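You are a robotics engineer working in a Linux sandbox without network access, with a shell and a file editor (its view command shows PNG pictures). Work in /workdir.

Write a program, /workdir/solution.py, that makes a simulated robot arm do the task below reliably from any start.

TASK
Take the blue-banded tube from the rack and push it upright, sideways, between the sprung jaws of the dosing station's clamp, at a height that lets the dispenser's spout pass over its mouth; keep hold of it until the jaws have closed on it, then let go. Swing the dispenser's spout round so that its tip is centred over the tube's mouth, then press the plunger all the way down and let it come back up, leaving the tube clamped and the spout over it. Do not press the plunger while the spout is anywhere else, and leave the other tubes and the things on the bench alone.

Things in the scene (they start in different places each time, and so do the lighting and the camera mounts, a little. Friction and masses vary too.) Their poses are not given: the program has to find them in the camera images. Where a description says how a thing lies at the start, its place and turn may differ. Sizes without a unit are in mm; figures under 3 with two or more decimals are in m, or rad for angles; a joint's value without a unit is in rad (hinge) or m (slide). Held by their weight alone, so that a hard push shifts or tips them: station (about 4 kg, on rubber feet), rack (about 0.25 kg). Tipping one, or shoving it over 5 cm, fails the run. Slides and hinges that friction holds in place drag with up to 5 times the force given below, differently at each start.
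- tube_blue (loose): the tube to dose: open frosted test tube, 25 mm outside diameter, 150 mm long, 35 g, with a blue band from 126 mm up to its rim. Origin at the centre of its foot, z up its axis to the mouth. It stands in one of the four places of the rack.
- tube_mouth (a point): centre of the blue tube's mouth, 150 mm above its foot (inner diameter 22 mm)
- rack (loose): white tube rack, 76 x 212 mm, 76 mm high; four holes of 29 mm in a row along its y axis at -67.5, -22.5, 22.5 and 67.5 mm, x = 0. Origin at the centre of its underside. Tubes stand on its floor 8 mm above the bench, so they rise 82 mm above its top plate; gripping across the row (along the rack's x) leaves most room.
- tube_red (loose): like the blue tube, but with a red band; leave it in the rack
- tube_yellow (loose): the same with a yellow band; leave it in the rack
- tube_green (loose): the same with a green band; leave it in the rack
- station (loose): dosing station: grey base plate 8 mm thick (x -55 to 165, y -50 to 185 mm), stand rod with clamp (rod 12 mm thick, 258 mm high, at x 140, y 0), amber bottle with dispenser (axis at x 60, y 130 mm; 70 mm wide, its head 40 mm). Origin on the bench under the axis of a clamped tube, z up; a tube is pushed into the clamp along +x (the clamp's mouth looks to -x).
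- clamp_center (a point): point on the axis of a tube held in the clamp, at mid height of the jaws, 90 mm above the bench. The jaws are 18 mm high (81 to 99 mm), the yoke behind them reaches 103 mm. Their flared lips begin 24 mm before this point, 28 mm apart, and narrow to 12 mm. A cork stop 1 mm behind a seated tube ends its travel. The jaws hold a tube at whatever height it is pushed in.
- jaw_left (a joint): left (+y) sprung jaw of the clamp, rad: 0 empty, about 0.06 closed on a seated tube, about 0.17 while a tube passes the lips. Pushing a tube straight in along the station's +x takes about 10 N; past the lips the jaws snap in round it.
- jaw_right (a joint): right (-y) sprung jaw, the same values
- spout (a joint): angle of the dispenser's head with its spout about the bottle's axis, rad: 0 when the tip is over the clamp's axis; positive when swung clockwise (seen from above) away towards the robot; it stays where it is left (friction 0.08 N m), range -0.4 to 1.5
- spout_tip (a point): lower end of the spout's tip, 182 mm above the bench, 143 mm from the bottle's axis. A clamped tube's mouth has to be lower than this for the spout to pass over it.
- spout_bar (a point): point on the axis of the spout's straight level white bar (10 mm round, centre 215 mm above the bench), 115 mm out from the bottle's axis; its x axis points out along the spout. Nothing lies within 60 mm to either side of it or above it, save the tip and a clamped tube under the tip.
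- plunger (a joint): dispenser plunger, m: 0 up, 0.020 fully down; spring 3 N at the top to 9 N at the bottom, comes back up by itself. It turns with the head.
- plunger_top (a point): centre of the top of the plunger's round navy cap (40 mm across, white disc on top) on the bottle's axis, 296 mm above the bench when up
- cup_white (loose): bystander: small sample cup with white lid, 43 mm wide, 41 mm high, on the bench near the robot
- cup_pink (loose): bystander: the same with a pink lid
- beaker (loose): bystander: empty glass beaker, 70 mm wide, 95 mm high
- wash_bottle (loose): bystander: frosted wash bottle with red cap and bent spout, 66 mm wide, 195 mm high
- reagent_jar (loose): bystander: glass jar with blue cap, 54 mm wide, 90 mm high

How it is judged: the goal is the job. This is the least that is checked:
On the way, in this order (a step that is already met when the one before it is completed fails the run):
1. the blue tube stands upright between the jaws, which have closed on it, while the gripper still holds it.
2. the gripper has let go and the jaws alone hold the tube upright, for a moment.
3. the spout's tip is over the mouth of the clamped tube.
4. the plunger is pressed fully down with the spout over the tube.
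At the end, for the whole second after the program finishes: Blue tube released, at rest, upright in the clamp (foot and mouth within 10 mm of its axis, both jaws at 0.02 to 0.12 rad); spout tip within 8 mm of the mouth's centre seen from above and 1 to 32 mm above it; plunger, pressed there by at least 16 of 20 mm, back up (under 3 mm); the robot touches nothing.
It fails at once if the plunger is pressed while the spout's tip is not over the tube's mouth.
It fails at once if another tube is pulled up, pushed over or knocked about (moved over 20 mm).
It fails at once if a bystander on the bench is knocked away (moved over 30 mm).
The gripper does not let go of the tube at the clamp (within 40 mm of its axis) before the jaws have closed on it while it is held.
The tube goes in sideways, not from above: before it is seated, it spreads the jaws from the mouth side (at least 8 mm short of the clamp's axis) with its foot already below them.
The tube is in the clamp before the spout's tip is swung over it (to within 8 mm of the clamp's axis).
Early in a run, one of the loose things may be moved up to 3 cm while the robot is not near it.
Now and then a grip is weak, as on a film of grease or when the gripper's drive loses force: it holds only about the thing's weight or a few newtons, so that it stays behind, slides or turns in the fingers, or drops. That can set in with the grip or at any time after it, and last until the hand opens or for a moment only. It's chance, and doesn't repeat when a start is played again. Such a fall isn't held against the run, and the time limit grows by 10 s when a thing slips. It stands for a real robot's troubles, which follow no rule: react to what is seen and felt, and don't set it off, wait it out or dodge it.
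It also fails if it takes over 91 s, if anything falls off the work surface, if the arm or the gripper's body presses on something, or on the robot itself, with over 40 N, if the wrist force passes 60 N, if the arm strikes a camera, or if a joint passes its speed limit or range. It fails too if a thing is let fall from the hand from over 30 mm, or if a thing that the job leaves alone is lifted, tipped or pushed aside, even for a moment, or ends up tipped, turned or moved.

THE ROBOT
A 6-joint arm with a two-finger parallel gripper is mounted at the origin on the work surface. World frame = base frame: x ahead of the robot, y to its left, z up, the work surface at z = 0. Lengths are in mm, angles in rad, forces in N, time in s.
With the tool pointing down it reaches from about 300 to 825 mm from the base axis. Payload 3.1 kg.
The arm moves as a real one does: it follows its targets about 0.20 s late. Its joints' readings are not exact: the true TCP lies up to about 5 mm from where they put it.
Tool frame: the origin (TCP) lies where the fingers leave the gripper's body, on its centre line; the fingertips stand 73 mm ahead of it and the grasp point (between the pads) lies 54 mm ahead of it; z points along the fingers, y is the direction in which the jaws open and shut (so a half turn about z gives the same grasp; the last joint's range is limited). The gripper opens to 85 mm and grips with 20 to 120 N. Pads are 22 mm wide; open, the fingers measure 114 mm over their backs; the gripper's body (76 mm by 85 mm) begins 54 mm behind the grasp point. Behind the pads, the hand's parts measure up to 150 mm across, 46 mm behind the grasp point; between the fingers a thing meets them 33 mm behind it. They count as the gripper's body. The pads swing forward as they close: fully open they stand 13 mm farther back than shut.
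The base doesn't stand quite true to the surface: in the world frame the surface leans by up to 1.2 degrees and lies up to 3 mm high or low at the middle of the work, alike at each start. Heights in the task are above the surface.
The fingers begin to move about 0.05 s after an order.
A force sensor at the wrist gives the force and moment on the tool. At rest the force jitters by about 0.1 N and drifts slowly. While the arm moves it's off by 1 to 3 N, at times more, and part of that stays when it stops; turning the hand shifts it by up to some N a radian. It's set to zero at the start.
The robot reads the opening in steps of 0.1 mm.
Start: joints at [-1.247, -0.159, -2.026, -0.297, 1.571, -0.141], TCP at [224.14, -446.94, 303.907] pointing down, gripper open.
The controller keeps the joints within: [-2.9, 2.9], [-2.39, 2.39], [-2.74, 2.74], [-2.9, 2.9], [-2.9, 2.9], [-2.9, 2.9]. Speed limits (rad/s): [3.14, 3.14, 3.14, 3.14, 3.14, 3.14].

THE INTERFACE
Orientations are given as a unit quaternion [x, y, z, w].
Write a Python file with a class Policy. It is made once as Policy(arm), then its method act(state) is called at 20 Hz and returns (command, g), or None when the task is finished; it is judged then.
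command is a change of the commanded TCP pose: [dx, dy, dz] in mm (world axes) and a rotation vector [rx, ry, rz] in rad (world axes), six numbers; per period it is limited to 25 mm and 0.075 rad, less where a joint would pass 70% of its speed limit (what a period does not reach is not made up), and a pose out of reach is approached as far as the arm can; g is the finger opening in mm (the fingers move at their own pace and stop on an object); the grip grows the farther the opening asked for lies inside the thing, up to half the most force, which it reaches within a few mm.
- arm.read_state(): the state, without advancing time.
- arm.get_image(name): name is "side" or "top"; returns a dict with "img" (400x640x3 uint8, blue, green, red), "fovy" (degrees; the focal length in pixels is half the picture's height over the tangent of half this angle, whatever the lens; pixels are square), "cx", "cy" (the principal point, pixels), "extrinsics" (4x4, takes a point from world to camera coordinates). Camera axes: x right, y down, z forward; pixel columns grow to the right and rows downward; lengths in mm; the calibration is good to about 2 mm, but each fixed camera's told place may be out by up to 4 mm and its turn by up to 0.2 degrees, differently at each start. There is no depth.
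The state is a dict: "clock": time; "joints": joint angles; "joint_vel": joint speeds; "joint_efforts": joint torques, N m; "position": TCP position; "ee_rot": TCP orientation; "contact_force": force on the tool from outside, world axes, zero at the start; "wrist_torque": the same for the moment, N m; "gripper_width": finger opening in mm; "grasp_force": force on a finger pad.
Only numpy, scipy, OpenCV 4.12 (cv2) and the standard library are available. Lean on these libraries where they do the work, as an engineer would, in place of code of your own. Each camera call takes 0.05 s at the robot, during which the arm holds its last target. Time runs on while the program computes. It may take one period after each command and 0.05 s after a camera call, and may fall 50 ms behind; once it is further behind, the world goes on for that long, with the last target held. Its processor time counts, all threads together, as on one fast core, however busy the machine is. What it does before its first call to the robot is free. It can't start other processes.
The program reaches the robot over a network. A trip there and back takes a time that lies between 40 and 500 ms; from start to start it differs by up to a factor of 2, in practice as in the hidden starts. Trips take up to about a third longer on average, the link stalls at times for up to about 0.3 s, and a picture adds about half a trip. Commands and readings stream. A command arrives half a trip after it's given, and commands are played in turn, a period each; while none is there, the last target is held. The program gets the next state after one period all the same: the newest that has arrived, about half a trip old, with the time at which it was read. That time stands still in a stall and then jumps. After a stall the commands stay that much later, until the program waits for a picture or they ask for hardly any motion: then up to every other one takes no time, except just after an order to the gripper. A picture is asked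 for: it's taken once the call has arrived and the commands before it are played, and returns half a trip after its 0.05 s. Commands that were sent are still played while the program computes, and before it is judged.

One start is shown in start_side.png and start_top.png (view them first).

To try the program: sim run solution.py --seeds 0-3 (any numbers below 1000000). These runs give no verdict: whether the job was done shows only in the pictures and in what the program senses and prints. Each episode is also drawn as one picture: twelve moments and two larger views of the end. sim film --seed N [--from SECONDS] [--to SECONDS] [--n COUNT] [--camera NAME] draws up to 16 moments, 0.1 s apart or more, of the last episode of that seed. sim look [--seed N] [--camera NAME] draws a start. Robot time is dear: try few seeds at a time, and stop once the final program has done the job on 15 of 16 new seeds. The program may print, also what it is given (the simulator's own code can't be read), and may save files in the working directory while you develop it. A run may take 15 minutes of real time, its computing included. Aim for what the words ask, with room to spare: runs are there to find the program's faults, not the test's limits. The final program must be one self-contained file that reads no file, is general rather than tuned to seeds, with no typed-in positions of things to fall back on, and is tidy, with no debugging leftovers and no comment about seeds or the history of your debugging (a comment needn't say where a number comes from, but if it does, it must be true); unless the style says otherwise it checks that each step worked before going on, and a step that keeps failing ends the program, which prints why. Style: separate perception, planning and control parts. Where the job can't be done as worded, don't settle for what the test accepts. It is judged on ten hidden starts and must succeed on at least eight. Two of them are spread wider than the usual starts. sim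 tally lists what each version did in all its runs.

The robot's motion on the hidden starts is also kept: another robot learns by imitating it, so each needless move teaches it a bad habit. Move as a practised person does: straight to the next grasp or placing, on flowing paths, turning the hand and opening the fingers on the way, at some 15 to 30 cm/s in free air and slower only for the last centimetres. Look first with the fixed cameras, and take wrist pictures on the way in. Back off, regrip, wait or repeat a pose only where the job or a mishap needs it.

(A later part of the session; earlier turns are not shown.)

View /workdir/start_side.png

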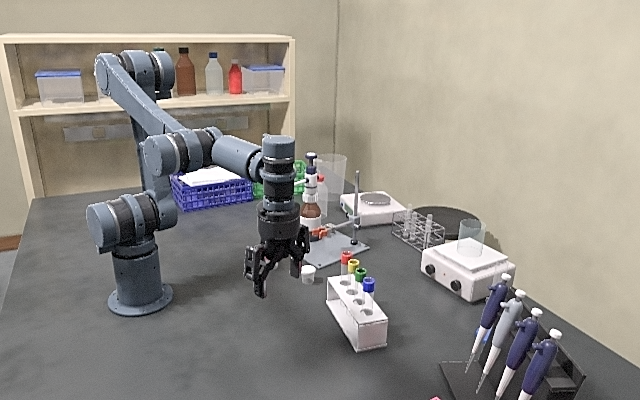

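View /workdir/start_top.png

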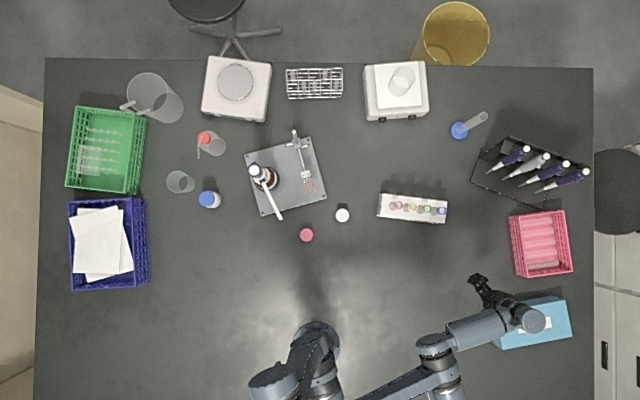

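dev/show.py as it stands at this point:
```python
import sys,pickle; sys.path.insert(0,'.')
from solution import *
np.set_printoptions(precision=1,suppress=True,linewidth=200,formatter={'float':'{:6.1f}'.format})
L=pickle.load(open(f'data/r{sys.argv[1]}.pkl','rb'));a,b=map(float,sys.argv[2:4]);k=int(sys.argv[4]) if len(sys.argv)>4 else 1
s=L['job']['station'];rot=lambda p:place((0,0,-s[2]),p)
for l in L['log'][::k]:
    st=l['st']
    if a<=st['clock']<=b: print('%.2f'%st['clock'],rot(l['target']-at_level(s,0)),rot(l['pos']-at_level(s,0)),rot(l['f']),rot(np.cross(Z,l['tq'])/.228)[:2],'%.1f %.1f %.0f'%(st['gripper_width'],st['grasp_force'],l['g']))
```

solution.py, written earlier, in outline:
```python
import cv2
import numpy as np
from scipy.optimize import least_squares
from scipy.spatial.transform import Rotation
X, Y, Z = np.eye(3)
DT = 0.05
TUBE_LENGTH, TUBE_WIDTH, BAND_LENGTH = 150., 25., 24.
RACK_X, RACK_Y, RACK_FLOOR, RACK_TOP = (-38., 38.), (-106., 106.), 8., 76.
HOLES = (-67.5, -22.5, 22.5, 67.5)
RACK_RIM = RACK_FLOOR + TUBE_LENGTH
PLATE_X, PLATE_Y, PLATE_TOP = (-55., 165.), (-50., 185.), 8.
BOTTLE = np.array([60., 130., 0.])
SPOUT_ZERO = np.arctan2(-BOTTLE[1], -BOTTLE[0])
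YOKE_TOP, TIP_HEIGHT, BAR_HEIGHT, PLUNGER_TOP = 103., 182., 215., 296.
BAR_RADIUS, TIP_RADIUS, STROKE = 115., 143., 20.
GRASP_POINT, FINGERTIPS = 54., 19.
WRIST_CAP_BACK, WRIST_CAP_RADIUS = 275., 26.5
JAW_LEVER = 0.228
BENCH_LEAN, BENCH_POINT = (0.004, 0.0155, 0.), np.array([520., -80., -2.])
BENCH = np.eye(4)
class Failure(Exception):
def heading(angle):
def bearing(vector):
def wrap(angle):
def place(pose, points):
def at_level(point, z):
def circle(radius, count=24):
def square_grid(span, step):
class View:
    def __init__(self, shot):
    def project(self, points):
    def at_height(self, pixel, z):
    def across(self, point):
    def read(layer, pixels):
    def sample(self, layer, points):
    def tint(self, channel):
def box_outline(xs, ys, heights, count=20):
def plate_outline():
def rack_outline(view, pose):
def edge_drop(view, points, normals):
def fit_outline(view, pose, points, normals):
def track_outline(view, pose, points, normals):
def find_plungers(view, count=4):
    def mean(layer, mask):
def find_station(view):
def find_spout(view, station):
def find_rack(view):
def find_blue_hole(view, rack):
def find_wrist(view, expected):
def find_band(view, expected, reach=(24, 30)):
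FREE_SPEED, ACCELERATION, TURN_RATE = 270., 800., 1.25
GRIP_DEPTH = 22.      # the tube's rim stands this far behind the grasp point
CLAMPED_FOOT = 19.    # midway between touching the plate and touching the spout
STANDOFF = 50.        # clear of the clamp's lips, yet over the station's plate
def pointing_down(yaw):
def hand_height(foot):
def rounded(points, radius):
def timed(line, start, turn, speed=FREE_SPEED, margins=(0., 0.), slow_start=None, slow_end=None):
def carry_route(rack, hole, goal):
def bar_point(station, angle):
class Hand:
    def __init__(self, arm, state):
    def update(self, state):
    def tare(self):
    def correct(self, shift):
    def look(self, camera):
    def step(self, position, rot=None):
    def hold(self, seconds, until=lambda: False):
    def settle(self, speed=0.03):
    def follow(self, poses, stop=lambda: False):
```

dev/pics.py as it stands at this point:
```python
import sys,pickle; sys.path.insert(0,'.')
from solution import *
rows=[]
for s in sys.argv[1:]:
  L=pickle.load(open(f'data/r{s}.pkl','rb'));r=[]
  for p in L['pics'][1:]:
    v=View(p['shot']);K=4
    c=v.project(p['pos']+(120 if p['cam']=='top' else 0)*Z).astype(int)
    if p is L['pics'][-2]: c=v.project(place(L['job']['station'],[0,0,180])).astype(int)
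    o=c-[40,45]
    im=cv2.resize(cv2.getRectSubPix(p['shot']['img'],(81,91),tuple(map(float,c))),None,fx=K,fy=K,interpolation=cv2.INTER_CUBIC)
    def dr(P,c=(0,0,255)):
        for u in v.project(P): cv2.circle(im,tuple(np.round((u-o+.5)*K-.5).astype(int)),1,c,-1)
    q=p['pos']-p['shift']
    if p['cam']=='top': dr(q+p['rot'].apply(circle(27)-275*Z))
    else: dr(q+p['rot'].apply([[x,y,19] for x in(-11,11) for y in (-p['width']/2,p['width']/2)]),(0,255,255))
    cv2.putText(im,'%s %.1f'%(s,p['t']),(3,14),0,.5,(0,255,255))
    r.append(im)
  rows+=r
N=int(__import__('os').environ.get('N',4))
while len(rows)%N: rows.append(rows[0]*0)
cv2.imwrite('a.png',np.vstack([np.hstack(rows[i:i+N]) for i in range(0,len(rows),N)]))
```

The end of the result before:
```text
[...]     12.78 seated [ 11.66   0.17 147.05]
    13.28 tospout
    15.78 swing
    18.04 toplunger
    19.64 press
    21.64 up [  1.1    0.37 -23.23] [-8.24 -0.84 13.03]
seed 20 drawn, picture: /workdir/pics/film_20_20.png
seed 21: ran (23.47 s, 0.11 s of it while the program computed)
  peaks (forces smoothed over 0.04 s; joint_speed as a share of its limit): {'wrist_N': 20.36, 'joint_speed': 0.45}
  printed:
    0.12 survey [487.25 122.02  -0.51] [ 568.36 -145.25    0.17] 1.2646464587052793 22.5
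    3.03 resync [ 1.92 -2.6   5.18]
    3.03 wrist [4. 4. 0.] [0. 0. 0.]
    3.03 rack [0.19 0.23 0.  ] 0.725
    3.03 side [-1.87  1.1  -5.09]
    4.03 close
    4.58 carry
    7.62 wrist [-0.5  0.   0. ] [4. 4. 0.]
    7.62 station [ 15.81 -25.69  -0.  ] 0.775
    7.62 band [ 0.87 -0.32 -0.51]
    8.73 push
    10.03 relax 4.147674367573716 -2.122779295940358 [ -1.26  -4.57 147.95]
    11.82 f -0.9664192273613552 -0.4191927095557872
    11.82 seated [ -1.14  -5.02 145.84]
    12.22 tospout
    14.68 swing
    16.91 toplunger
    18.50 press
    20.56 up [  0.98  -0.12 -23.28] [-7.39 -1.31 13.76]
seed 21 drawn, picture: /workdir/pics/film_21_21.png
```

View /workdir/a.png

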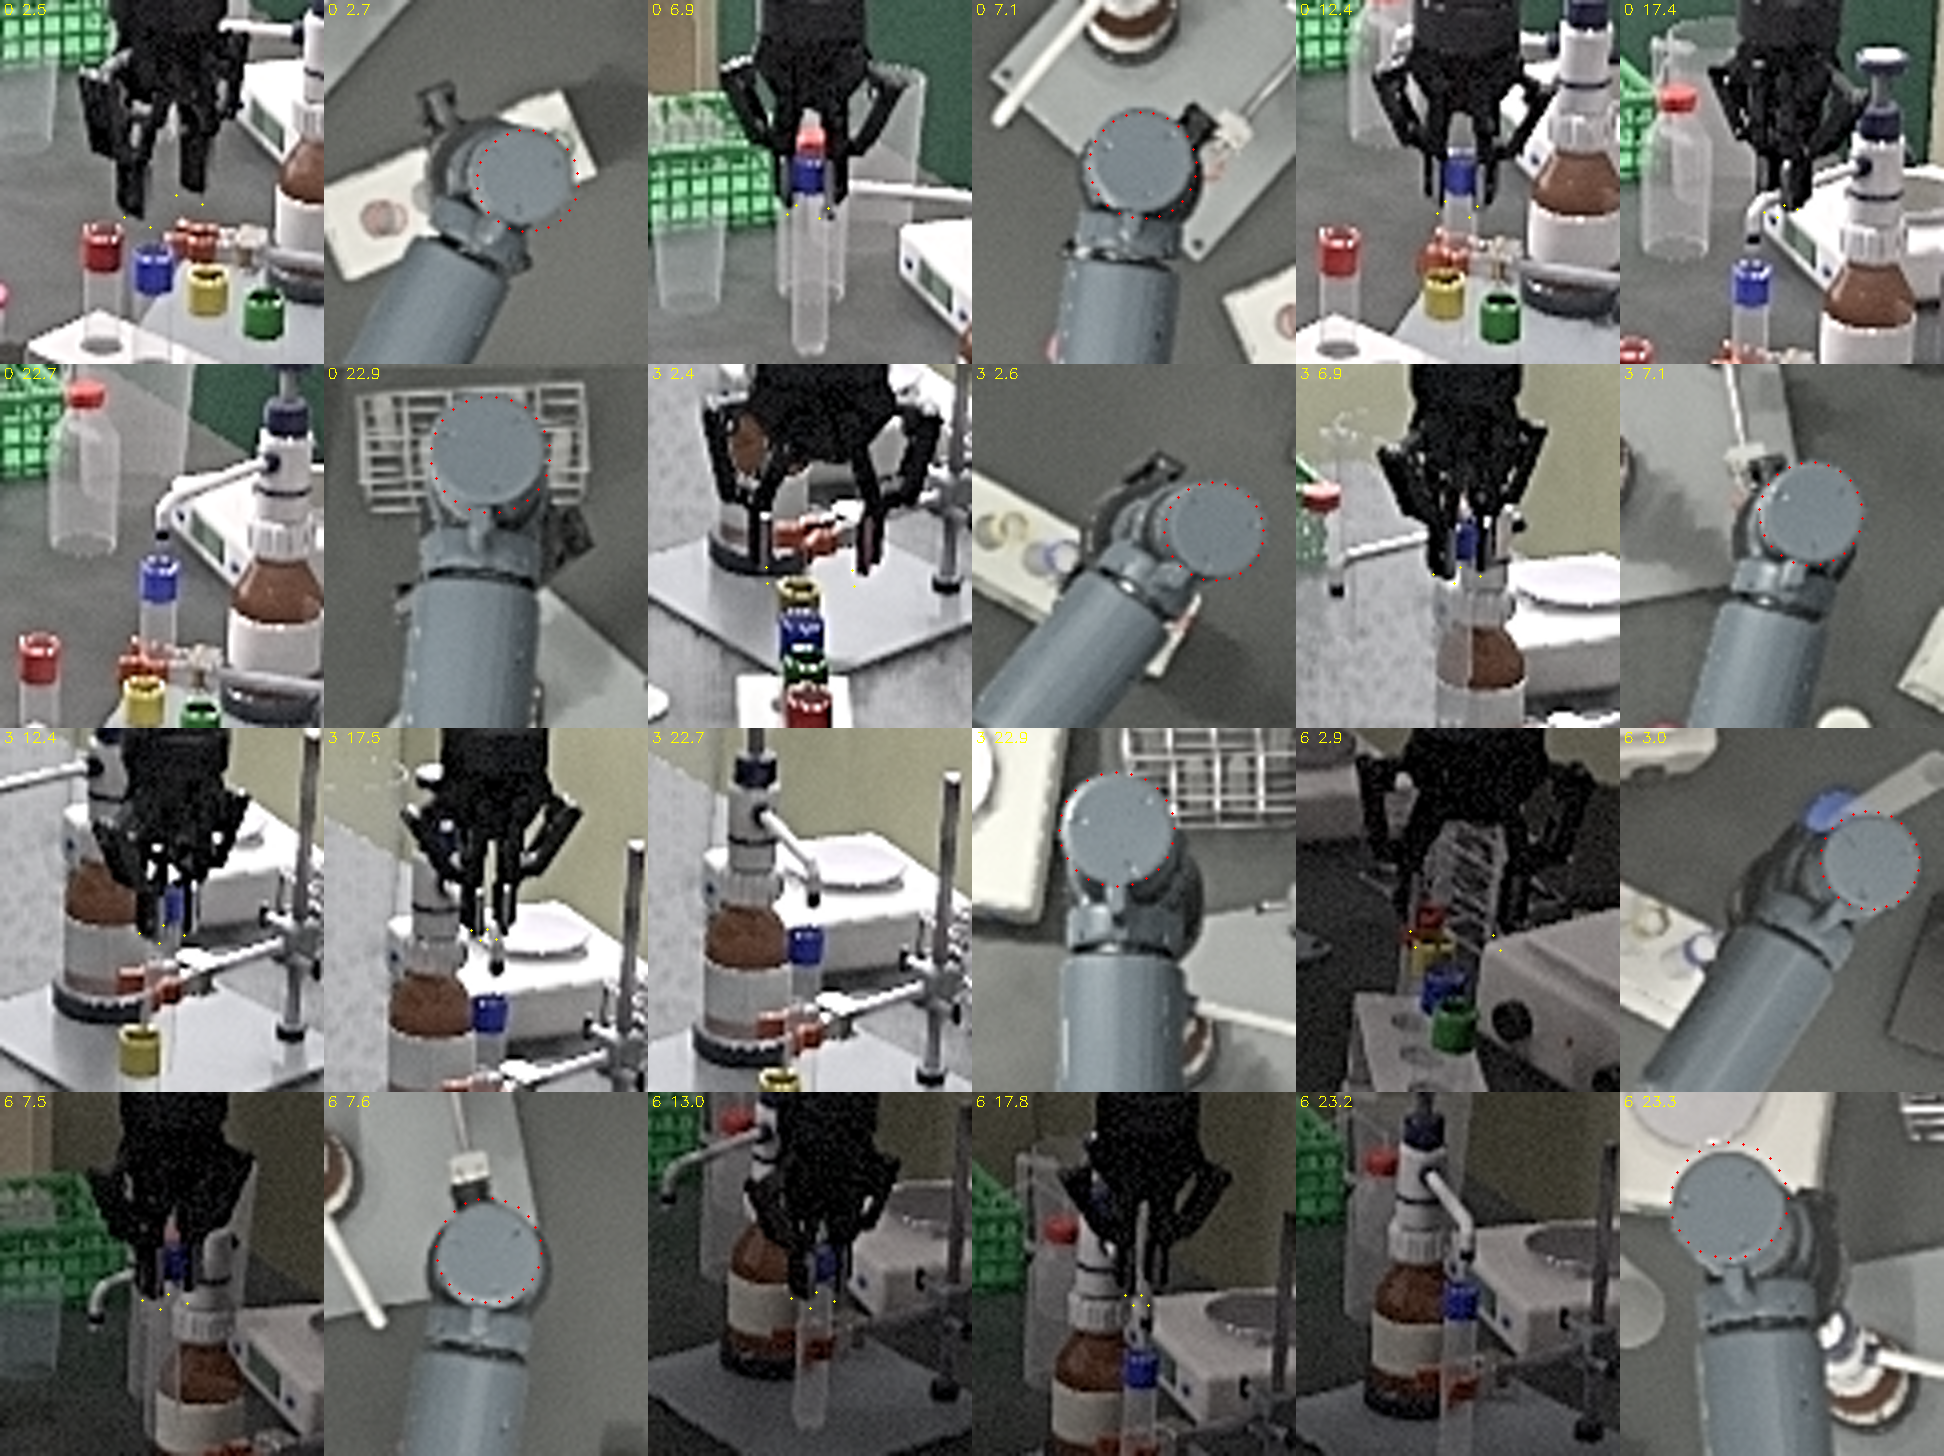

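```bash
cd /workdir; N=6 python3 dev/pics.py 8 20 21; python3 dev/show.py 8 3.2 10.5 4; echo; python3 dev/show.py 20 3 5.5 3; echo; python3 dev/show.py 0 8.2 12.7 2;echo; python3 dev/show.py 6 9.5 13.2 2; sim tally | tail -8
```

View /workdir/a.png

```text
3.38 [-167.4 -397.2  137.0] [-166.6 -397.3  171.9] [   0.1    0.1   -0.3] [  -0.1   -0.0] 50.0 0.0 50
3.58 [-167.4 -397.2  136.0] [-169.7 -399.3  147.4] [  -0.3    0.1    0.0] [  -0.1   -0.0] 50.0 0.0 50
3.77 [-167.4 -397.2  136.0] [-171.1 -400.5  138.0] [  -0.1   -0.1    0.1] [  -0.1   -0.0] 50.0 0.0 10
3.98 [-167.4 -397.2  136.0] [-169.7 -399.4  136.6] [   0.0    0.4   -0.2] [  -0.1   -0.1] 35.5 0.0 10
4.17 [-167.4 -397.2  136.0] [-168.2 -398.2  136.6] [  -0.2    0.0    0.6] [   0.0   -0.1] 17.6 46.8 10
4.38 [-167.4 -397.2  139.9] [-167.9 -398.0  136.7] [  -0.2   -0.2    1.4] [  -0.1   -0.3] 17.6 47.0 10
4.58 [-167.4 -397.2  167.2] [-167.9 -398.0  136.7] [  -0.2   -0.2    1.4] [  -0.1   -0.3] 17.6 47.0 10
4.78 [-167.4 -397.2  218.2] [-170.2 -394.4  141.3] [   0.1    0.2   -2.8] [  -0.1   -0.4] 17.6 46.9 10
4.97 [-167.4 -397.2  271.2] [-169.1 -396.1  178.9] [  -1.0   -0.3   -0.7] [  -0.1   -0.1] 17.6 46.9 10
5.18 [-166.1 -392.3  312.9] [-168.1 -396.9  231.7] [  -0.8   -0.3   -0.7] [  -0.0   -0.0] 17.6 46.9 10
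5.38 [-157.7 -358.8  319.3] [-167.5 -396.5  281.7] [  -1.0   -1.5   -0.7] [  -0.1   -0.2] 17.6 46.9 10
5.58 [-144.8 -307.8  313.1] [-162.8 -379.8  310.0] [  -0.0   -2.1   -0.6] [   0.2   -0.4] 17.6 46.9 10
5.78 [-131.9 -257.1  304.8] [-151.8 -337.7  315.5] [   0.3   -0.4   -0.7] [  -0.1   -0.0] 17.6 46.9 10
5.98 [-119.2 -206.7  294.3] [-138.9 -288.0  310.1] [   0.6   -2.1   -0.9] [  -0.1   -0.1] 17.6 46.9 10
6.17 [-106.4 -156.3  283.9] [-126.7 -239.7  301.4] [   0.6   -1.0    0.1] [  -0.1   -0.1] 17.6 46.9 10
6.38 [ -93.7 -106.0  273.4] [-114.0 -189.4  291.3] [   0.7   -1.1   -0.7] [  -0.1   -0.0] 17.6 46.9 10
6.58 [ -80.9  -55.6  262.9] [-101.2 -139.0  280.9] [   1.0   -1.7   -0.8] [  -0.1   -0.1] 17.6 46.9 10
6.78 [ -70.1  -12.8  254.0] [ -88.0  -86.6  270.1] [  -0.0   -1.4    0.6] [  -0.1   -0.1] 17.6 46.9 10
6.97 [ -66.4    1.9  251.0] [ -76.2  -39.1  260.6] [   0.5   -2.5   -0.6] [  -0.1   -0.0] 17.6 46.9 10
7.18 [ -66.4    1.9  251.0] [ -67.4   -2.3  256.6] [   1.0   -0.6    0.1] [   0.0    0.5] 17.6 46.9 10
7.71 [ -64.8    2.1  247.3] [ -65.9    2.2  251.2] [  -0.2    0.2    0.3] [  -0.0   -0.0] 17.6 46.9 10
7.92 [ -58.1    1.1  220.6] [ -65.5    1.9  250.3] [  -0.3   -0.2    0.5] [  -0.1   -0.0] 17.6 46.9 10
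8.12 [ -50.3    0.1  188.6] [ -61.8    1.0  235.3] [  -0.7    0.8    0.8] [  -0.1   -0.0] 17.6 46.9 10
8.31 [ -44.3   -0.0  158.9] [ -55.2    0.1  208.4] [   0.3   -0.0    0.8] [   0.1   -0.0] 17.6 46.9 10
8.52 [ -40.0   -0.0  149.4] [ -48.1   -0.5  175.8] [  -0.6    0.3   -0.3] [   0.0   -0.0] 17.6 46.9 10
8.72 [ -34.0   -0.0  147.0] [ -43.3   -0.5  155.6] [   0.2   -0.0   -0.2] [   0.0   -0.1] 17.6 46.9 10
8.90 [ -28.0   -0.0  147.0] [ -40.6    0.4  146.0] [   0.2    0.2   -0.3] [  -0.0   -0.1] 17.6 46.9 10
9.11 [ -22.0    0.6  147.0] [ -35.5   -0.7  143.5] [  -8.7    1.5    0.3] [  -8.6    1.7] 16.1 42.3 10
9.32 [ -16.0    0.5  147.0] [ -26.4   -1.1  146.7] [   0.0    0.1    0.8] [  -0.0    0.0] 10.0 0.0 10
9.52 [ -10.0    0.5  147.0] [ -19.2   -0.4  147.8] [  -0.4    0.5    0.4] [  -0.0   -0.0] 10.0 0.0 10
9.72 [  -4.0    0.6  147.0] [ -13.6    0.0  147.3] [  -0.5   -0.0    0.9] [   0.0    0.0] 10.0 0.0 10
9.92 [  -2.4    0.6  147.0] [  -7.8    0.2  147.1] [  -0.1    0.2    0.4] [  -0.0   -0.0] 10.0 0.0 10
10.12 [  -0.8    0.5  147.0] [  -4.0    0.3  147.0] [  -0.3    0.3    0.4] [   0.0    0.0] 10.0 0.0 10
10.30 [   0.8    0.5  147.0] [  -2.2    0.3  147.0] [  -0.1    0.1    0.6] [   0.0   -0.0] 10.0 0.0 10

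3.00 [ 134.9 -452.6  144.1] [ 137.9 -447.9  187.1] [   0.2   -0.2    0.7] [  -0.0   -0.0] 50.0 0.0 50
3.14 [ 134.9 -452.6  136.0] [ 135.0 -454.4  168.8] [   0.6    0.2    0.5] [  -0.0   -0.0] 50.0 0.0 50
3.30 [ 134.9 -452.6  136.0] [ 134.0 -455.4  149.5] [   0.6   -0.1    0.0] [  -0.0    0.1] 50.0 0.0 50
3.45 [ 134.9 -452.6  136.0] [ 134.1 -454.5  139.5] [   0.2   -0.3   -0.2] [  -0.0   -0.0] 50.0 0.0 10
3.60 [ 134.9 -452.6  136.0] [ 134.3 -454.5  137.2] [   0.3   -0.3    0.2] [  -0.1   -0.0] 50.0 0.0 10
3.74 [ 134.9 -452.6  136.0] [ 134.6 -453.8  136.6] [   0.2   -0.3    0.3] [  -0.0   -0.1] 30.5 0.0 10
3.90 [ 134.9 -452.6  136.0] [ 135.0 -452.8  136.3] [  -0.2   -0.6    0.2] [  -0.0   -0.1] 10.1 0.0 10
4.04 [ 134.9 -452.6  136.0] [ 135.1 -452.4  136.2] [   0.0   -0.2    0.2] [  -0.0   -0.1] 10.0 0.0 10
4.18 [ 134.9 -452.6  136.0] [ 135.1 -452.3  136.1] [  -0.0   -0.3    0.1] [  -0.0   -0.0] 10.0 0.0 10
4.35 [ 134.9 -452.6  136.0] [ 135.1 -452.3  136.1] [  -0.0   -0.3    0.1] [   0.0   -0.0] 10.0 0.0 10
4.50 [ 134.9 -452.6  136.0] [ 135.2 -452.2  136.1] [   0.3   -0.1    0.2] [   0.0   -0.0] 10.0 0.0 10
4.65 [ 134.9 -452.6  137.0] [ 135.2 -452.2  136.1] [  -0.1   -0.4    0.1] [  -0.0   -0.1] 10.0 0.0 10
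4.80 [ 134.9 -452.6  150.3] [ 135.2 -452.1  136.0] [   0.0   -0.3    0.2] [  -0.1   -0.0] 10.0 0.0 10
4.95 [ 134.9 -452.6  179.3] [ 135.2 -452.2  136.0] [   0.1   -0.3    0.1] [  -0.0   -0.1] 10.0 0.0 10
5.09 [ 134.9 -452.6  219.2] [ 132.0 -450.6  138.5] [  -0.2    0.1   -1.9] [  -0.1    0.0] 10.0 0.0 10
5.24 [ 134.9 -452.6  259.2] [ 133.6 -451.8  164.7] [   0.1    0.1    0.1] [   0.0   -0.1] 10.0 0.0 10
5.40 [ 134.9 -452.5  297.4] [ 134.5 -452.3  202.1] [   0.3   -1.1   -0.4] [   0.1   -0.0] 10.0 0.0 10

8.29 [ -32.5   -0.0  147.0] [ -43.4    1.1  154.9] [   0.2    0.2   -0.4] [   0.0   -0.0] 23.7 58.8 10
8.39 [ -29.5   -0.0  147.0] [ -40.4    0.6  150.8] [   0.1   -0.1    0.5] [   0.1   -0.0] 23.7 58.8 10
8.49 [ -26.5   -0.0  147.0] [ -38.5   -0.6  146.7] [  -0.1    0.0    0.1] [   0.0   -0.1] 23.7 58.8 10
8.58 [ -23.5   -0.0  147.0] [ -36.9   -1.5  144.1] [  -0.4   -0.1   -1.1] [  -0.1   -0.1] 23.7 58.8 10
8.69 [ -20.5   -0.1  147.0] [ -32.5   -1.0  145.3] [  -1.0   -0.7    0.5] [  -1.2   -1.0] 23.7 58.8 10
8.79 [ -17.5   -0.5  147.0] [ -28.0   -2.6  145.6] [  -0.9   -2.2   -0.2] [  -1.4   -2.1] 23.7 58.8 10
8.88 [ -14.5   -0.9  147.0] [ -24.6   -2.7  146.0] [  -1.9   -2.1   -0.4] [  -1.9   -2.1] 23.7 58.8 10
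8.99 [ -11.5   -1.4  147.0] [ -21.4   -2.1  146.4] [  -2.4   -2.8    0.2] [  -2.6   -2.5] 23.7 58.8 10
9.09 [  -8.5   -1.9  147.0] [ -19.2   -1.1  146.4] [  -4.4   -2.8   -0.1] [  -4.4   -2.4] 23.7 59.0 10
9.18 [  -5.5   -2.3  147.0] [ -16.9   -0.0  146.9] [  -3.5   -2.1   -0.2] [  -3.7   -2.0] 23.7 58.9 10
9.29 [  -3.6   -2.6  147.0] [ -13.6    0.4  147.5] [  -2.6   -0.8   -0.5] [  -2.8   -1.1] 23.7 58.9 10
9.39 [  -2.8   -2.8  147.0] [  -9.6   -0.5  148.2] [  -1.2   -0.8    0.0] [  -0.8   -0.8] 23.7 59.0 10
9.45 [  -2.0   -2.9  147.0] [  -6.6   -2.1  148.6] [   0.9   -0.4    0.2] [   1.0   -0.6] 23.7 59.0 10
9.59 [  -2.5   -2.9  147.0] [  -1.5   -5.2  148.3] [  -2.4    0.5    2.4] [  -3.4    0.3] 23.7 59.3 10
9.68 [  -2.5   -3.0  147.0] [  -1.6   -4.7  147.7] [  -1.2   -0.9    1.5] [  -1.4   -1.1] 23.7 59.3 10
9.79 [  -2.7   -3.3  147.0] [  -1.6   -4.2  147.3] [  -2.3   -1.8    1.6] [  -2.2   -1.8] 23.7 59.3 10
9.88 [  -3.0   -3.7  147.0] [  -1.5   -4.1  147.1] [  -1.9   -1.8    1.5] [  -2.1   -1.8] 23.7 59.3 10
9.99 [  -3.2   -4.0  147.0] [  -1.5   -4.1  147.1] [  -2.0   -1.7    1.6] [  -2.0   -1.8] 23.7 59.3 10
10.07 [  -3.4   -4.4  147.0] [  -1.5   -4.2  147.1] [  -2.0   -1.8    1.6] [  -2.0   -1.7] 23.7 59.3 10
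10.19 [  -3.5   -4.8  147.0] [  -1.5   -4.1  147.1] [  -1.4   -1.8    1.4] [  -1.4   -2.0] 23.7 59.3 10
10.29 [  -3.6   -5.2  147.0] [  -1.5   -4.1  147.1] [  -1.4   -2.0    1.3] [  -1.5   -2.0] 23.7 59.3 10
10.39 [  -3.7   -5.6  147.0] [  -1.5   -4.1  147.1] [  -1.4   -1.9    1.1] [  -1.4   -2.0] 23.7 59.3 10
10.48 [  -3.6   -5.9  147.0] [  -1.5   -4.2  147.2] [  -0.1   -1.1   -0.3] [  -0.2   -1.5] 23.7 59.2 10
10.59 [  -3.2   -5.9  147.0] [  -1.8   -5.1  147.2] [   2.1    0.8   -1.1] [   2.1    0.6] 23.7 59.0 10
10.69 [  -2.5   -5.8  147.0] [  -2.0   -5.8  147.4] [   3.0    1.2   -0.7] [   2.9    1.0] 23.7 59.0 10
10.79 [  -1.8   -5.6  147.0] [  -2.1   -6.4  147.6] [   2.7    1.0   -0.5] [   2.9    1.3] 23.7 59.0 10
10.89 [  -1.1   -5.5  147.0] [  -2.2   -6.6  147.6] [   2.9    1.3   -0.2] [   3.1    1.3] 23.7 59.0 10
10.98 [  -0.4   -5.3  147.0] [  -2.2   -6.6  147.6] [   2.9    1.4   -0.3] [   3.0    1.2] 23.7 59.0 10
11.09 [   0.2   -5.2  147.0] [  -2.2   -6.6  147.6] [   2.8    1.3   -0.2] [   3.0    1.2] 23.7 59.0 10
11.18 [   0.9   -5.1  147.0] [  -2.2   -6.6  147.6] [   2.7    1.2   -0.3] [   2.9    1.1] 23.7 59.0 10
11.29 [   1.5   -4.9  147.0] [  -2.1   -6.4  147.4] [   1.3    0.7    1.2] [   1.5    0.8] 23.7 59.1 10
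11.39 [   1.9   -4.8  147.0] [  -1.7   -5.5  147.0] [   0.4    0.5    0.6] [   0.6    0.5] 23.7 59.1 10
11.47 [   1.6   -5.0  147.0] [  -1.3   -4.8  146.7] [  -2.7   -1.3    1.3] [  -2.9   -1.4] 23.7 59.4 10
11.59 [   1.2   -5.4  147.0] [  -1.1   -3.9  146.2] [  -3.7   -2.1    1.6] [  -3.6   -2.1] 23.7 59.4 10
11.69 [   0.7   -5.8  147.0] [  -0.9   -3.2  146.1] [  -3.9   -2.7    1.2] [  -4.0   -2.5] 23.7 59.3 10
11.78 [   0.3   -6.2  147.0] [  -1.0   -2.9  146.1] [  -2.8   -2.6   -0.1] [  -2.9   -2.7] 23.7 59.3 10
11.89 [  -0.2   -6.6  147.0] [  -0.9   -2.9  146.1] [  -3.9   -2.3   -0.0] [  -4.3   -2.3] 23.7 59.3 10
11.99 [  -0.7   -6.9  147.0] [  -0.8   -3.0  146.1] [  -4.7   -2.5    0.4] [  -4.9   -2.5] 23.7 59.3 10
12.08 [  -1.3   -7.1  147.0] [  -0.6   -3.2  146.1] [  -5.6   -2.1    0.5] [  -5.9   -2.2] 23.7 59.4 10
12.43 [  -1.3   -7.1  147.0] [  -0.6   -3.5  146.3] [  -5.2   -1.2   -1.8] [  -5.1   -1.4] 23.7 59.3 42
12.55 [  -1.3   -7.1  147.0] [  -0.8   -3.8  146.4] [  -4.1   -0.7   -1.3] [  -4.1   -1.0] 23.7 59.3 42
12.64 [  -1.3   -7.1  148.0] [   0.0   -4.8  147.9] [   0.1   -0.3    1.1] [   0.1   -0.1] 34.4 0.0 42

9.54 [  -8.5    0.3  147.0] [ -19.0   -1.8  146.3] [  -6.7    0.4    0.5] [  -6.6    0.3] 23.7 59.3 10
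9.63 [  -5.5    0.4  147.0] [ -16.5   -2.8  146.1] [  -4.9    0.3   -0.4] [  -4.8    0.4] 23.7 59.2 10
9.74 [  -2.5    0.5  147.0] [ -12.8   -3.2  146.8] [  -2.9    0.1    0.0] [  -2.6    0.5] 23.7 59.2 10
9.81 [  -1.7    0.6  147.0] [ -10.2   -2.3  147.3] [  -1.0    0.3    0.1] [  -1.1    0.4] 23.7 59.1 10
9.94 [  -0.9    0.5  147.0] [  -4.8    0.6  148.1] [   1.3   -1.0   -0.1] [   1.7   -0.7] 23.7 59.1 10
10.04 [  -0.1    0.4  147.0] [  -2.4    1.7  148.1] [   2.2   -0.4    0.3] [   2.3   -0.7] 23.7 59.1 10
10.12 [   0.7    0.3  147.0] [  -1.8    1.1  147.8] [   0.8   -0.5    1.4] [   0.8   -0.6] 23.7 59.1 10
10.24 [  -2.7    0.3  147.0] [  -1.4    0.5  147.0] [  -2.4    0.3    2.3] [  -2.3    0.4] 23.7 59.3 10
10.34 [  -3.2    0.4  147.0] [  -1.1    0.4  146.3] [  -5.2    0.7    2.3] [  -5.0    0.6] 23.7 59.5 10
10.44 [  -3.8    0.4  147.0] [  -1.1    0.3  146.0] [  -4.8    0.3    1.4] [  -4.7    0.3] 23.7 59.5 10
10.48 [  -4.4    0.5  147.0] [  -1.1    0.2  146.0] [  -4.7    0.5    1.3] [  -4.6    0.5] 23.7 59.5 10
10.62 [  -5.0    0.6  147.0] [  -1.1    0.2  146.0] [  -5.4    0.5    1.7] [  -5.4    0.5] 23.7 59.5 10
10.73 [  -5.2    0.5  147.0] [  -1.4    0.6  146.0] [  -0.2   -0.7   -0.2] [  -0.0   -0.6] 23.7 59.2 10
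10.84 [  -4.6    0.4  147.0] [  -2.0    1.6  146.4] [   3.8   -1.2   -1.2] [   4.0   -1.2] 23.7 59.0 10
10.93 [  -4.0    0.2  147.0] [  -2.5    2.6  146.9] [   4.3   -1.4   -1.1] [   4.9   -1.6] 23.7 59.0 10
11.04 [  -3.4    0.1  147.0] [  -3.1    3.0  147.3] [   5.1   -1.3   -0.8] [   5.4   -1.5] 23.7 59.0 10
11.13 [  -2.9   -0.1  147.0] [  -3.1    3.0  147.4] [   5.0   -1.4   -0.9] [   5.3   -1.4] 23.7 59.0 10
11.23 [  -2.3   -0.3  147.0] [  -3.1    3.0  147.4] [   5.1   -1.4   -1.0] [   5.3   -1.5] 23.7 59.0 10
11.34 [  -1.7   -0.4  147.0] [  -3.1    3.0  147.4] [   5.0   -1.4   -0.9] [   5.3   -1.5] 23.7 59.0 10
11.44 [  -1.1   -0.6  147.0] [  -3.1    3.0  147.4] [   5.0   -1.4   -1.0] [   5.2   -1.5] 23.7 59.0 10
11.54 [  -0.5   -0.7  147.0] [  -3.1    3.0  147.4] [   5.0   -1.4   -0.9] [   5.2   -1.4] 23.7 59.0 10
11.63 [   0.0   -0.9  147.0] [  -3.1    3.0  147.4] [   4.6   -1.4   -1.4] [   4.9   -1.4] 23.7 59.0 10
11.74 [   0.5   -1.1  147.0] [  -2.4    2.2  147.9] [   1.4   -0.6   -0.1] [   1.3   -0.7] 23.7 59.1 10
11.84 [   0.6   -1.1  147.0] [  -1.6    0.4  147.8] [  -1.9    0.3    1.7] [  -2.2    0.5] 23.7 59.5 10
11.94 [   0.0   -0.8  147.0] [  -1.2   -0.1  147.1] [  -4.8    1.1    2.3] [  -4.5    1.2] 23.7 59.7 10
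12.03 [  -0.6   -0.7  147.0] [  -0.9   -0.4  146.5] [  -6.5    1.1    2.4] [  -6.4    1.0] 23.7 59.8 10
12.14 [  -1.2   -0.7  147.0] [  -0.7   -0.7  146.1] [  -7.0    0.9    2.5] [  -7.0    1.0] 23.7 59.9 10
12.22 [  -1.8   -0.6  147.0] [  -0.7   -0.7  146.1] [  -6.9    1.0    2.4] [  -6.8    1.0] 23.7 59.9 10
12.22 [  -2.4   -0.5  147.0] [  -0.7   -0.7  146.1] [  -6.9    1.0    2.4] [  -6.8    1.0] 23.7 59.9 10
12.44 [  -2.9   -0.4  147.0] [  -0.7   -0.8  146.1] [  -6.7    1.1    2.3] [  -6.6    1.2] 23.7 59.9 10
12.54 [  -3.5   -0.2  147.0] [  -0.7   -0.8  146.1] [  -6.6    1.1    2.3] [  -6.5    1.2] 23.7 59.8 10
12.63 [  -4.1   -0.1  147.0] [  -0.7   -0.8  146.1] [  -6.3    1.3    2.2] [  -6.3    1.3] 23.7 59.8 10
12.73 [  -4.4   -0.0  147.0] [  -2.1    1.1  146.3] [   4.8   -0.9   -1.7] [   5.1   -0.8] 23.7 59.8 42
13.12 [  -4.4   -0.0  147.0] [  -2.6    1.2  146.9] [   5.2   -0.6   -1.2] [   5.4   -0.6] 23.7 59.2 42
version 1, dev/probe.py: 1 runs, on seeds 0; peak wrist force 0 N, highest fall 0 mm, largest shift of a thing to be left alone 0 mm
version 2, dev/probe2.py: 1 runs, on seeds 0; peak wrist force 2 N, highest fall 0 mm, largest shift of a thing to be left alone 0 mm
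version 3, dev/probe.py: 12 runs, on seeds 0-4,6-8,14,18,20-21; peak wrist force 0 N, highest fall 0 mm, largest shift of a thing to be left alone 0 mm
version 4, dev/run.py: 1 runs, on seeds 1; peak wrist force 21 N, highest fall 0 mm, largest shift of a thing to be left alone 2 mm
version 5, dev/run.py: 6 runs, on seeds 0,3,6,8,20-21; peak wrist force 26 N, highest fall 2 mm, largest shift of a thing to be left alone 4 mm
The program as it stands hasn't run.
```

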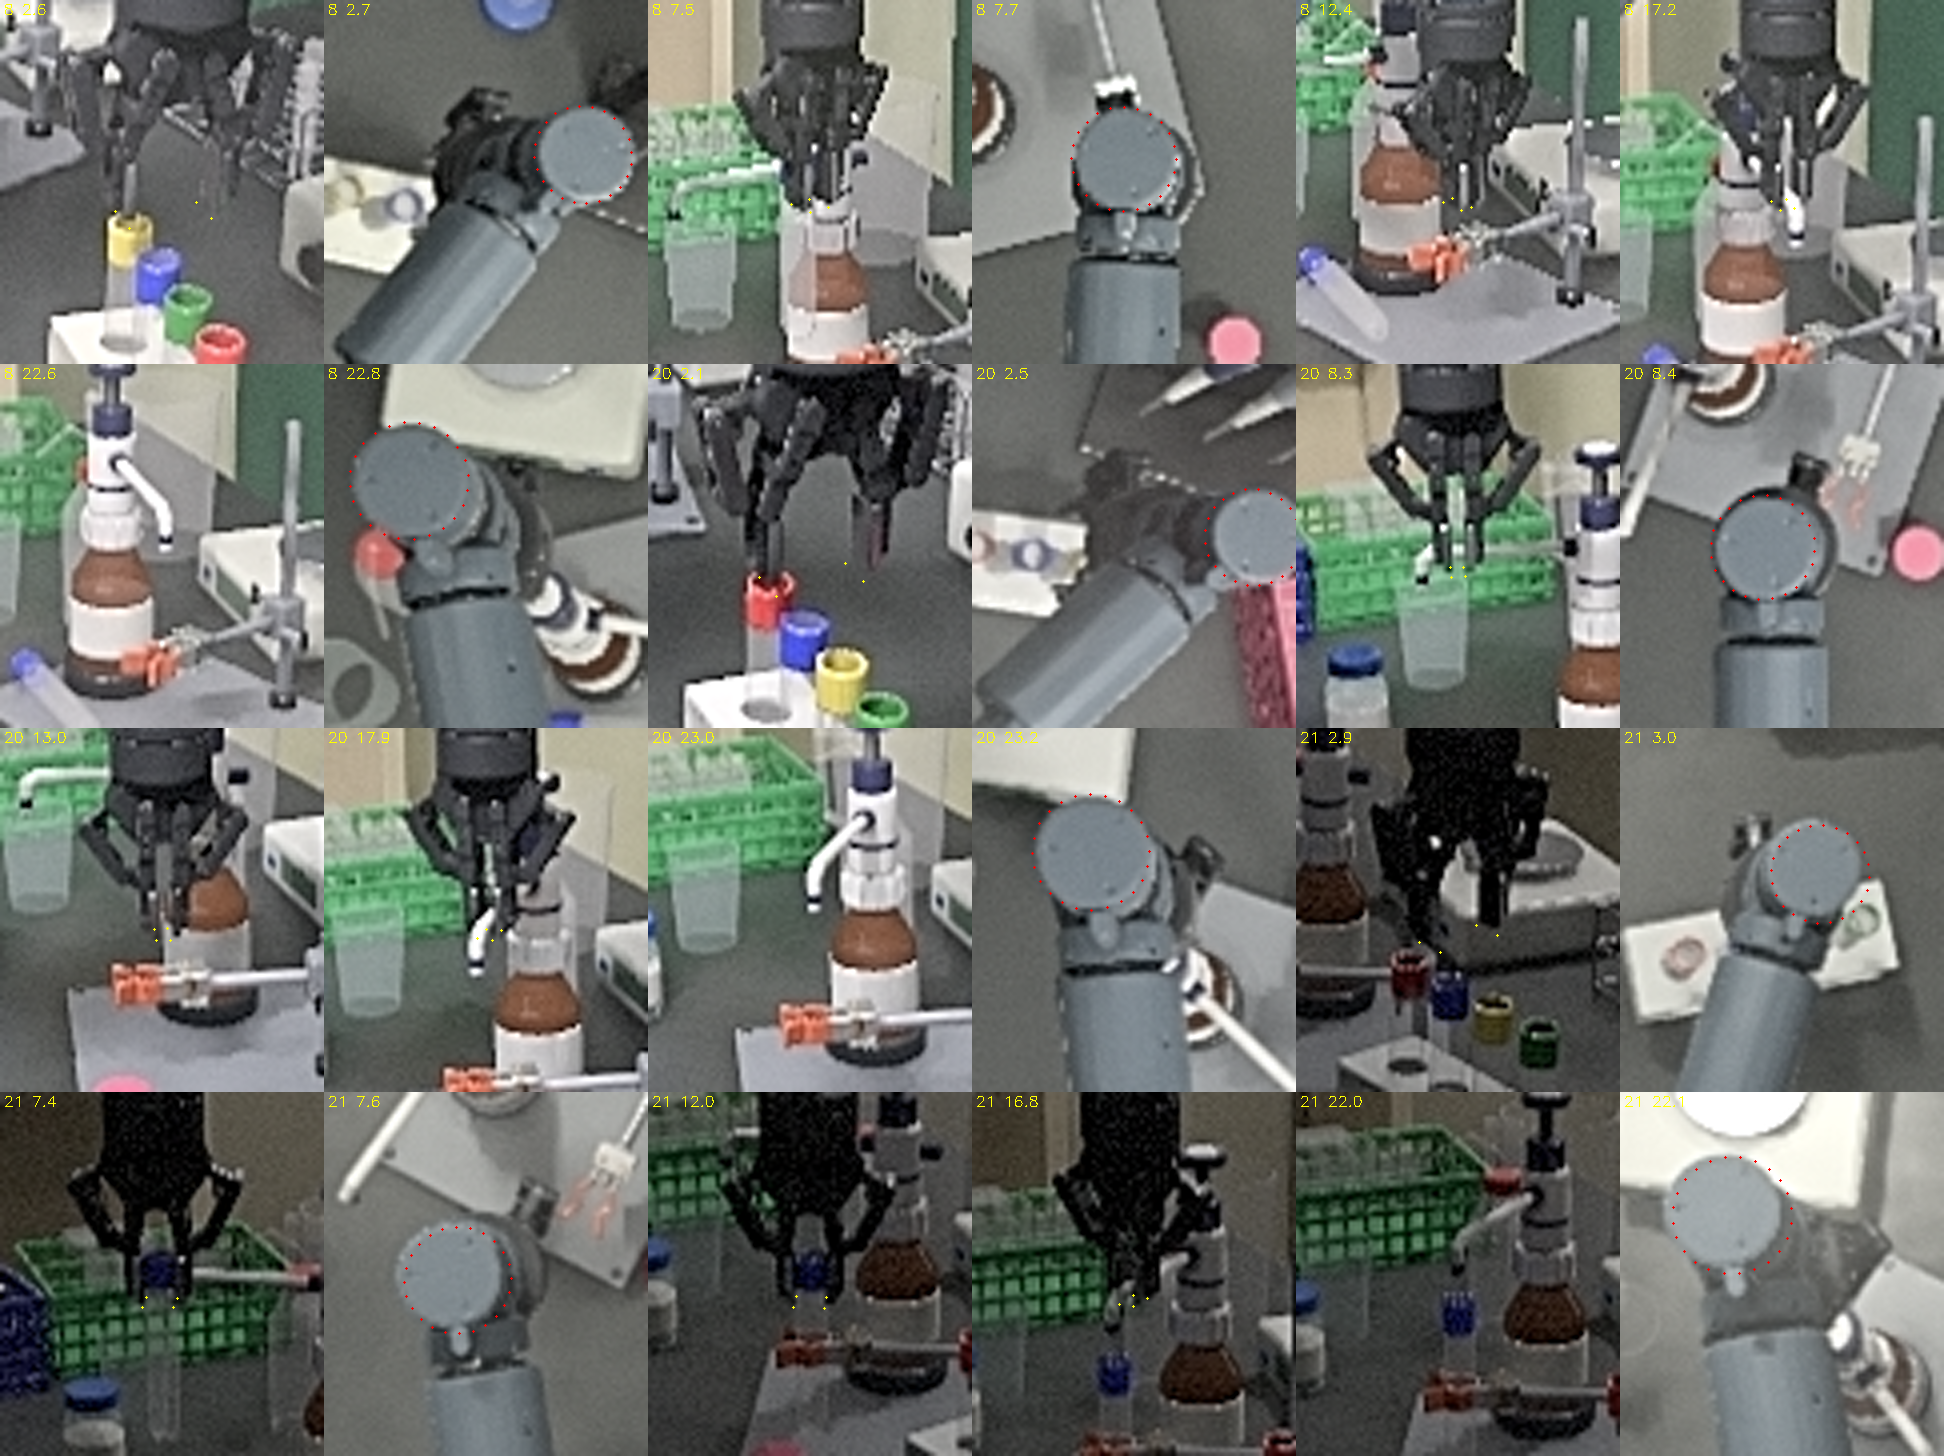

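```bash
cd /workdir; cat > dev/t5.py <<'E'
import sys,pickle; sys.path.insert(0,'.')
from solution import *
ims=[]
for s in (0,1,3,6,21,8,20):
    L=pickle.load(open(f'data/r{s}.pkl','rb'));st=L['job']['station'];v=View(L['pics'][-2]['shot']);t=View(L['pics'][-1]['shot'])
    e=place(st,[0,0,157]);b=find_band(v,e);print(s,None if b is None else ((b-e)@v.across(e),(b-e)[2]),find_spout(t,st))
    b=e if b is None else b
    a,u=np.meshgrid(np.arange(-30,30,.22),np.arange(75,-25,-.22))
    im=v.sample(v.bgr,b+a[...,None]*v.across(e)+u[...,None]*Z);im=np.clip(im*230/np.percentile(im,98),0,255).astype(np.uint8)
    for z in range(-20,80,10): cv2.putText(im,str(z),(0,int((75-z)/.22)+4),0,.4,(0,255,255))
    im[::6,136]=(0,0,255);ims.append(im)
cv2.imwrite('a.png',np.hstack(ims))
L=pickle.load(open(f'data/r8.pkl','rb'))
cv2.imwrite('b.png',cv2.resize(L['pics'][-1]['shot']['img'][110:240,200:380],None,fx=5,fy=5,interpolation=cv2.INTER_CUBIC))
E
python3 dev/t5.py
```

View /workdir/a.png

View /workdir/b.png

```text
0 (np.float64(-2.6064814814810355), np.float64(-4.842592592592581)) -0.00792086228975689
1 (np.float64(7.659574468084955), np.float64(-11.21489361702129)) -0.023077955688882632
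3 (np.float64(-0.6914498141269282), np.float64(-4.973977695167292)) -0.03543343069218723
6 (np.float64(-0.024896265559980157), np.float64(1.549792531120346)) -0.013568617874763595
21 (np.float64(-1.4141414141414514), np.float64(-9.429292929292927)) -0.0032673565221903065
8 None -0.004651790134161891
20 None -0.006329084044109854
```

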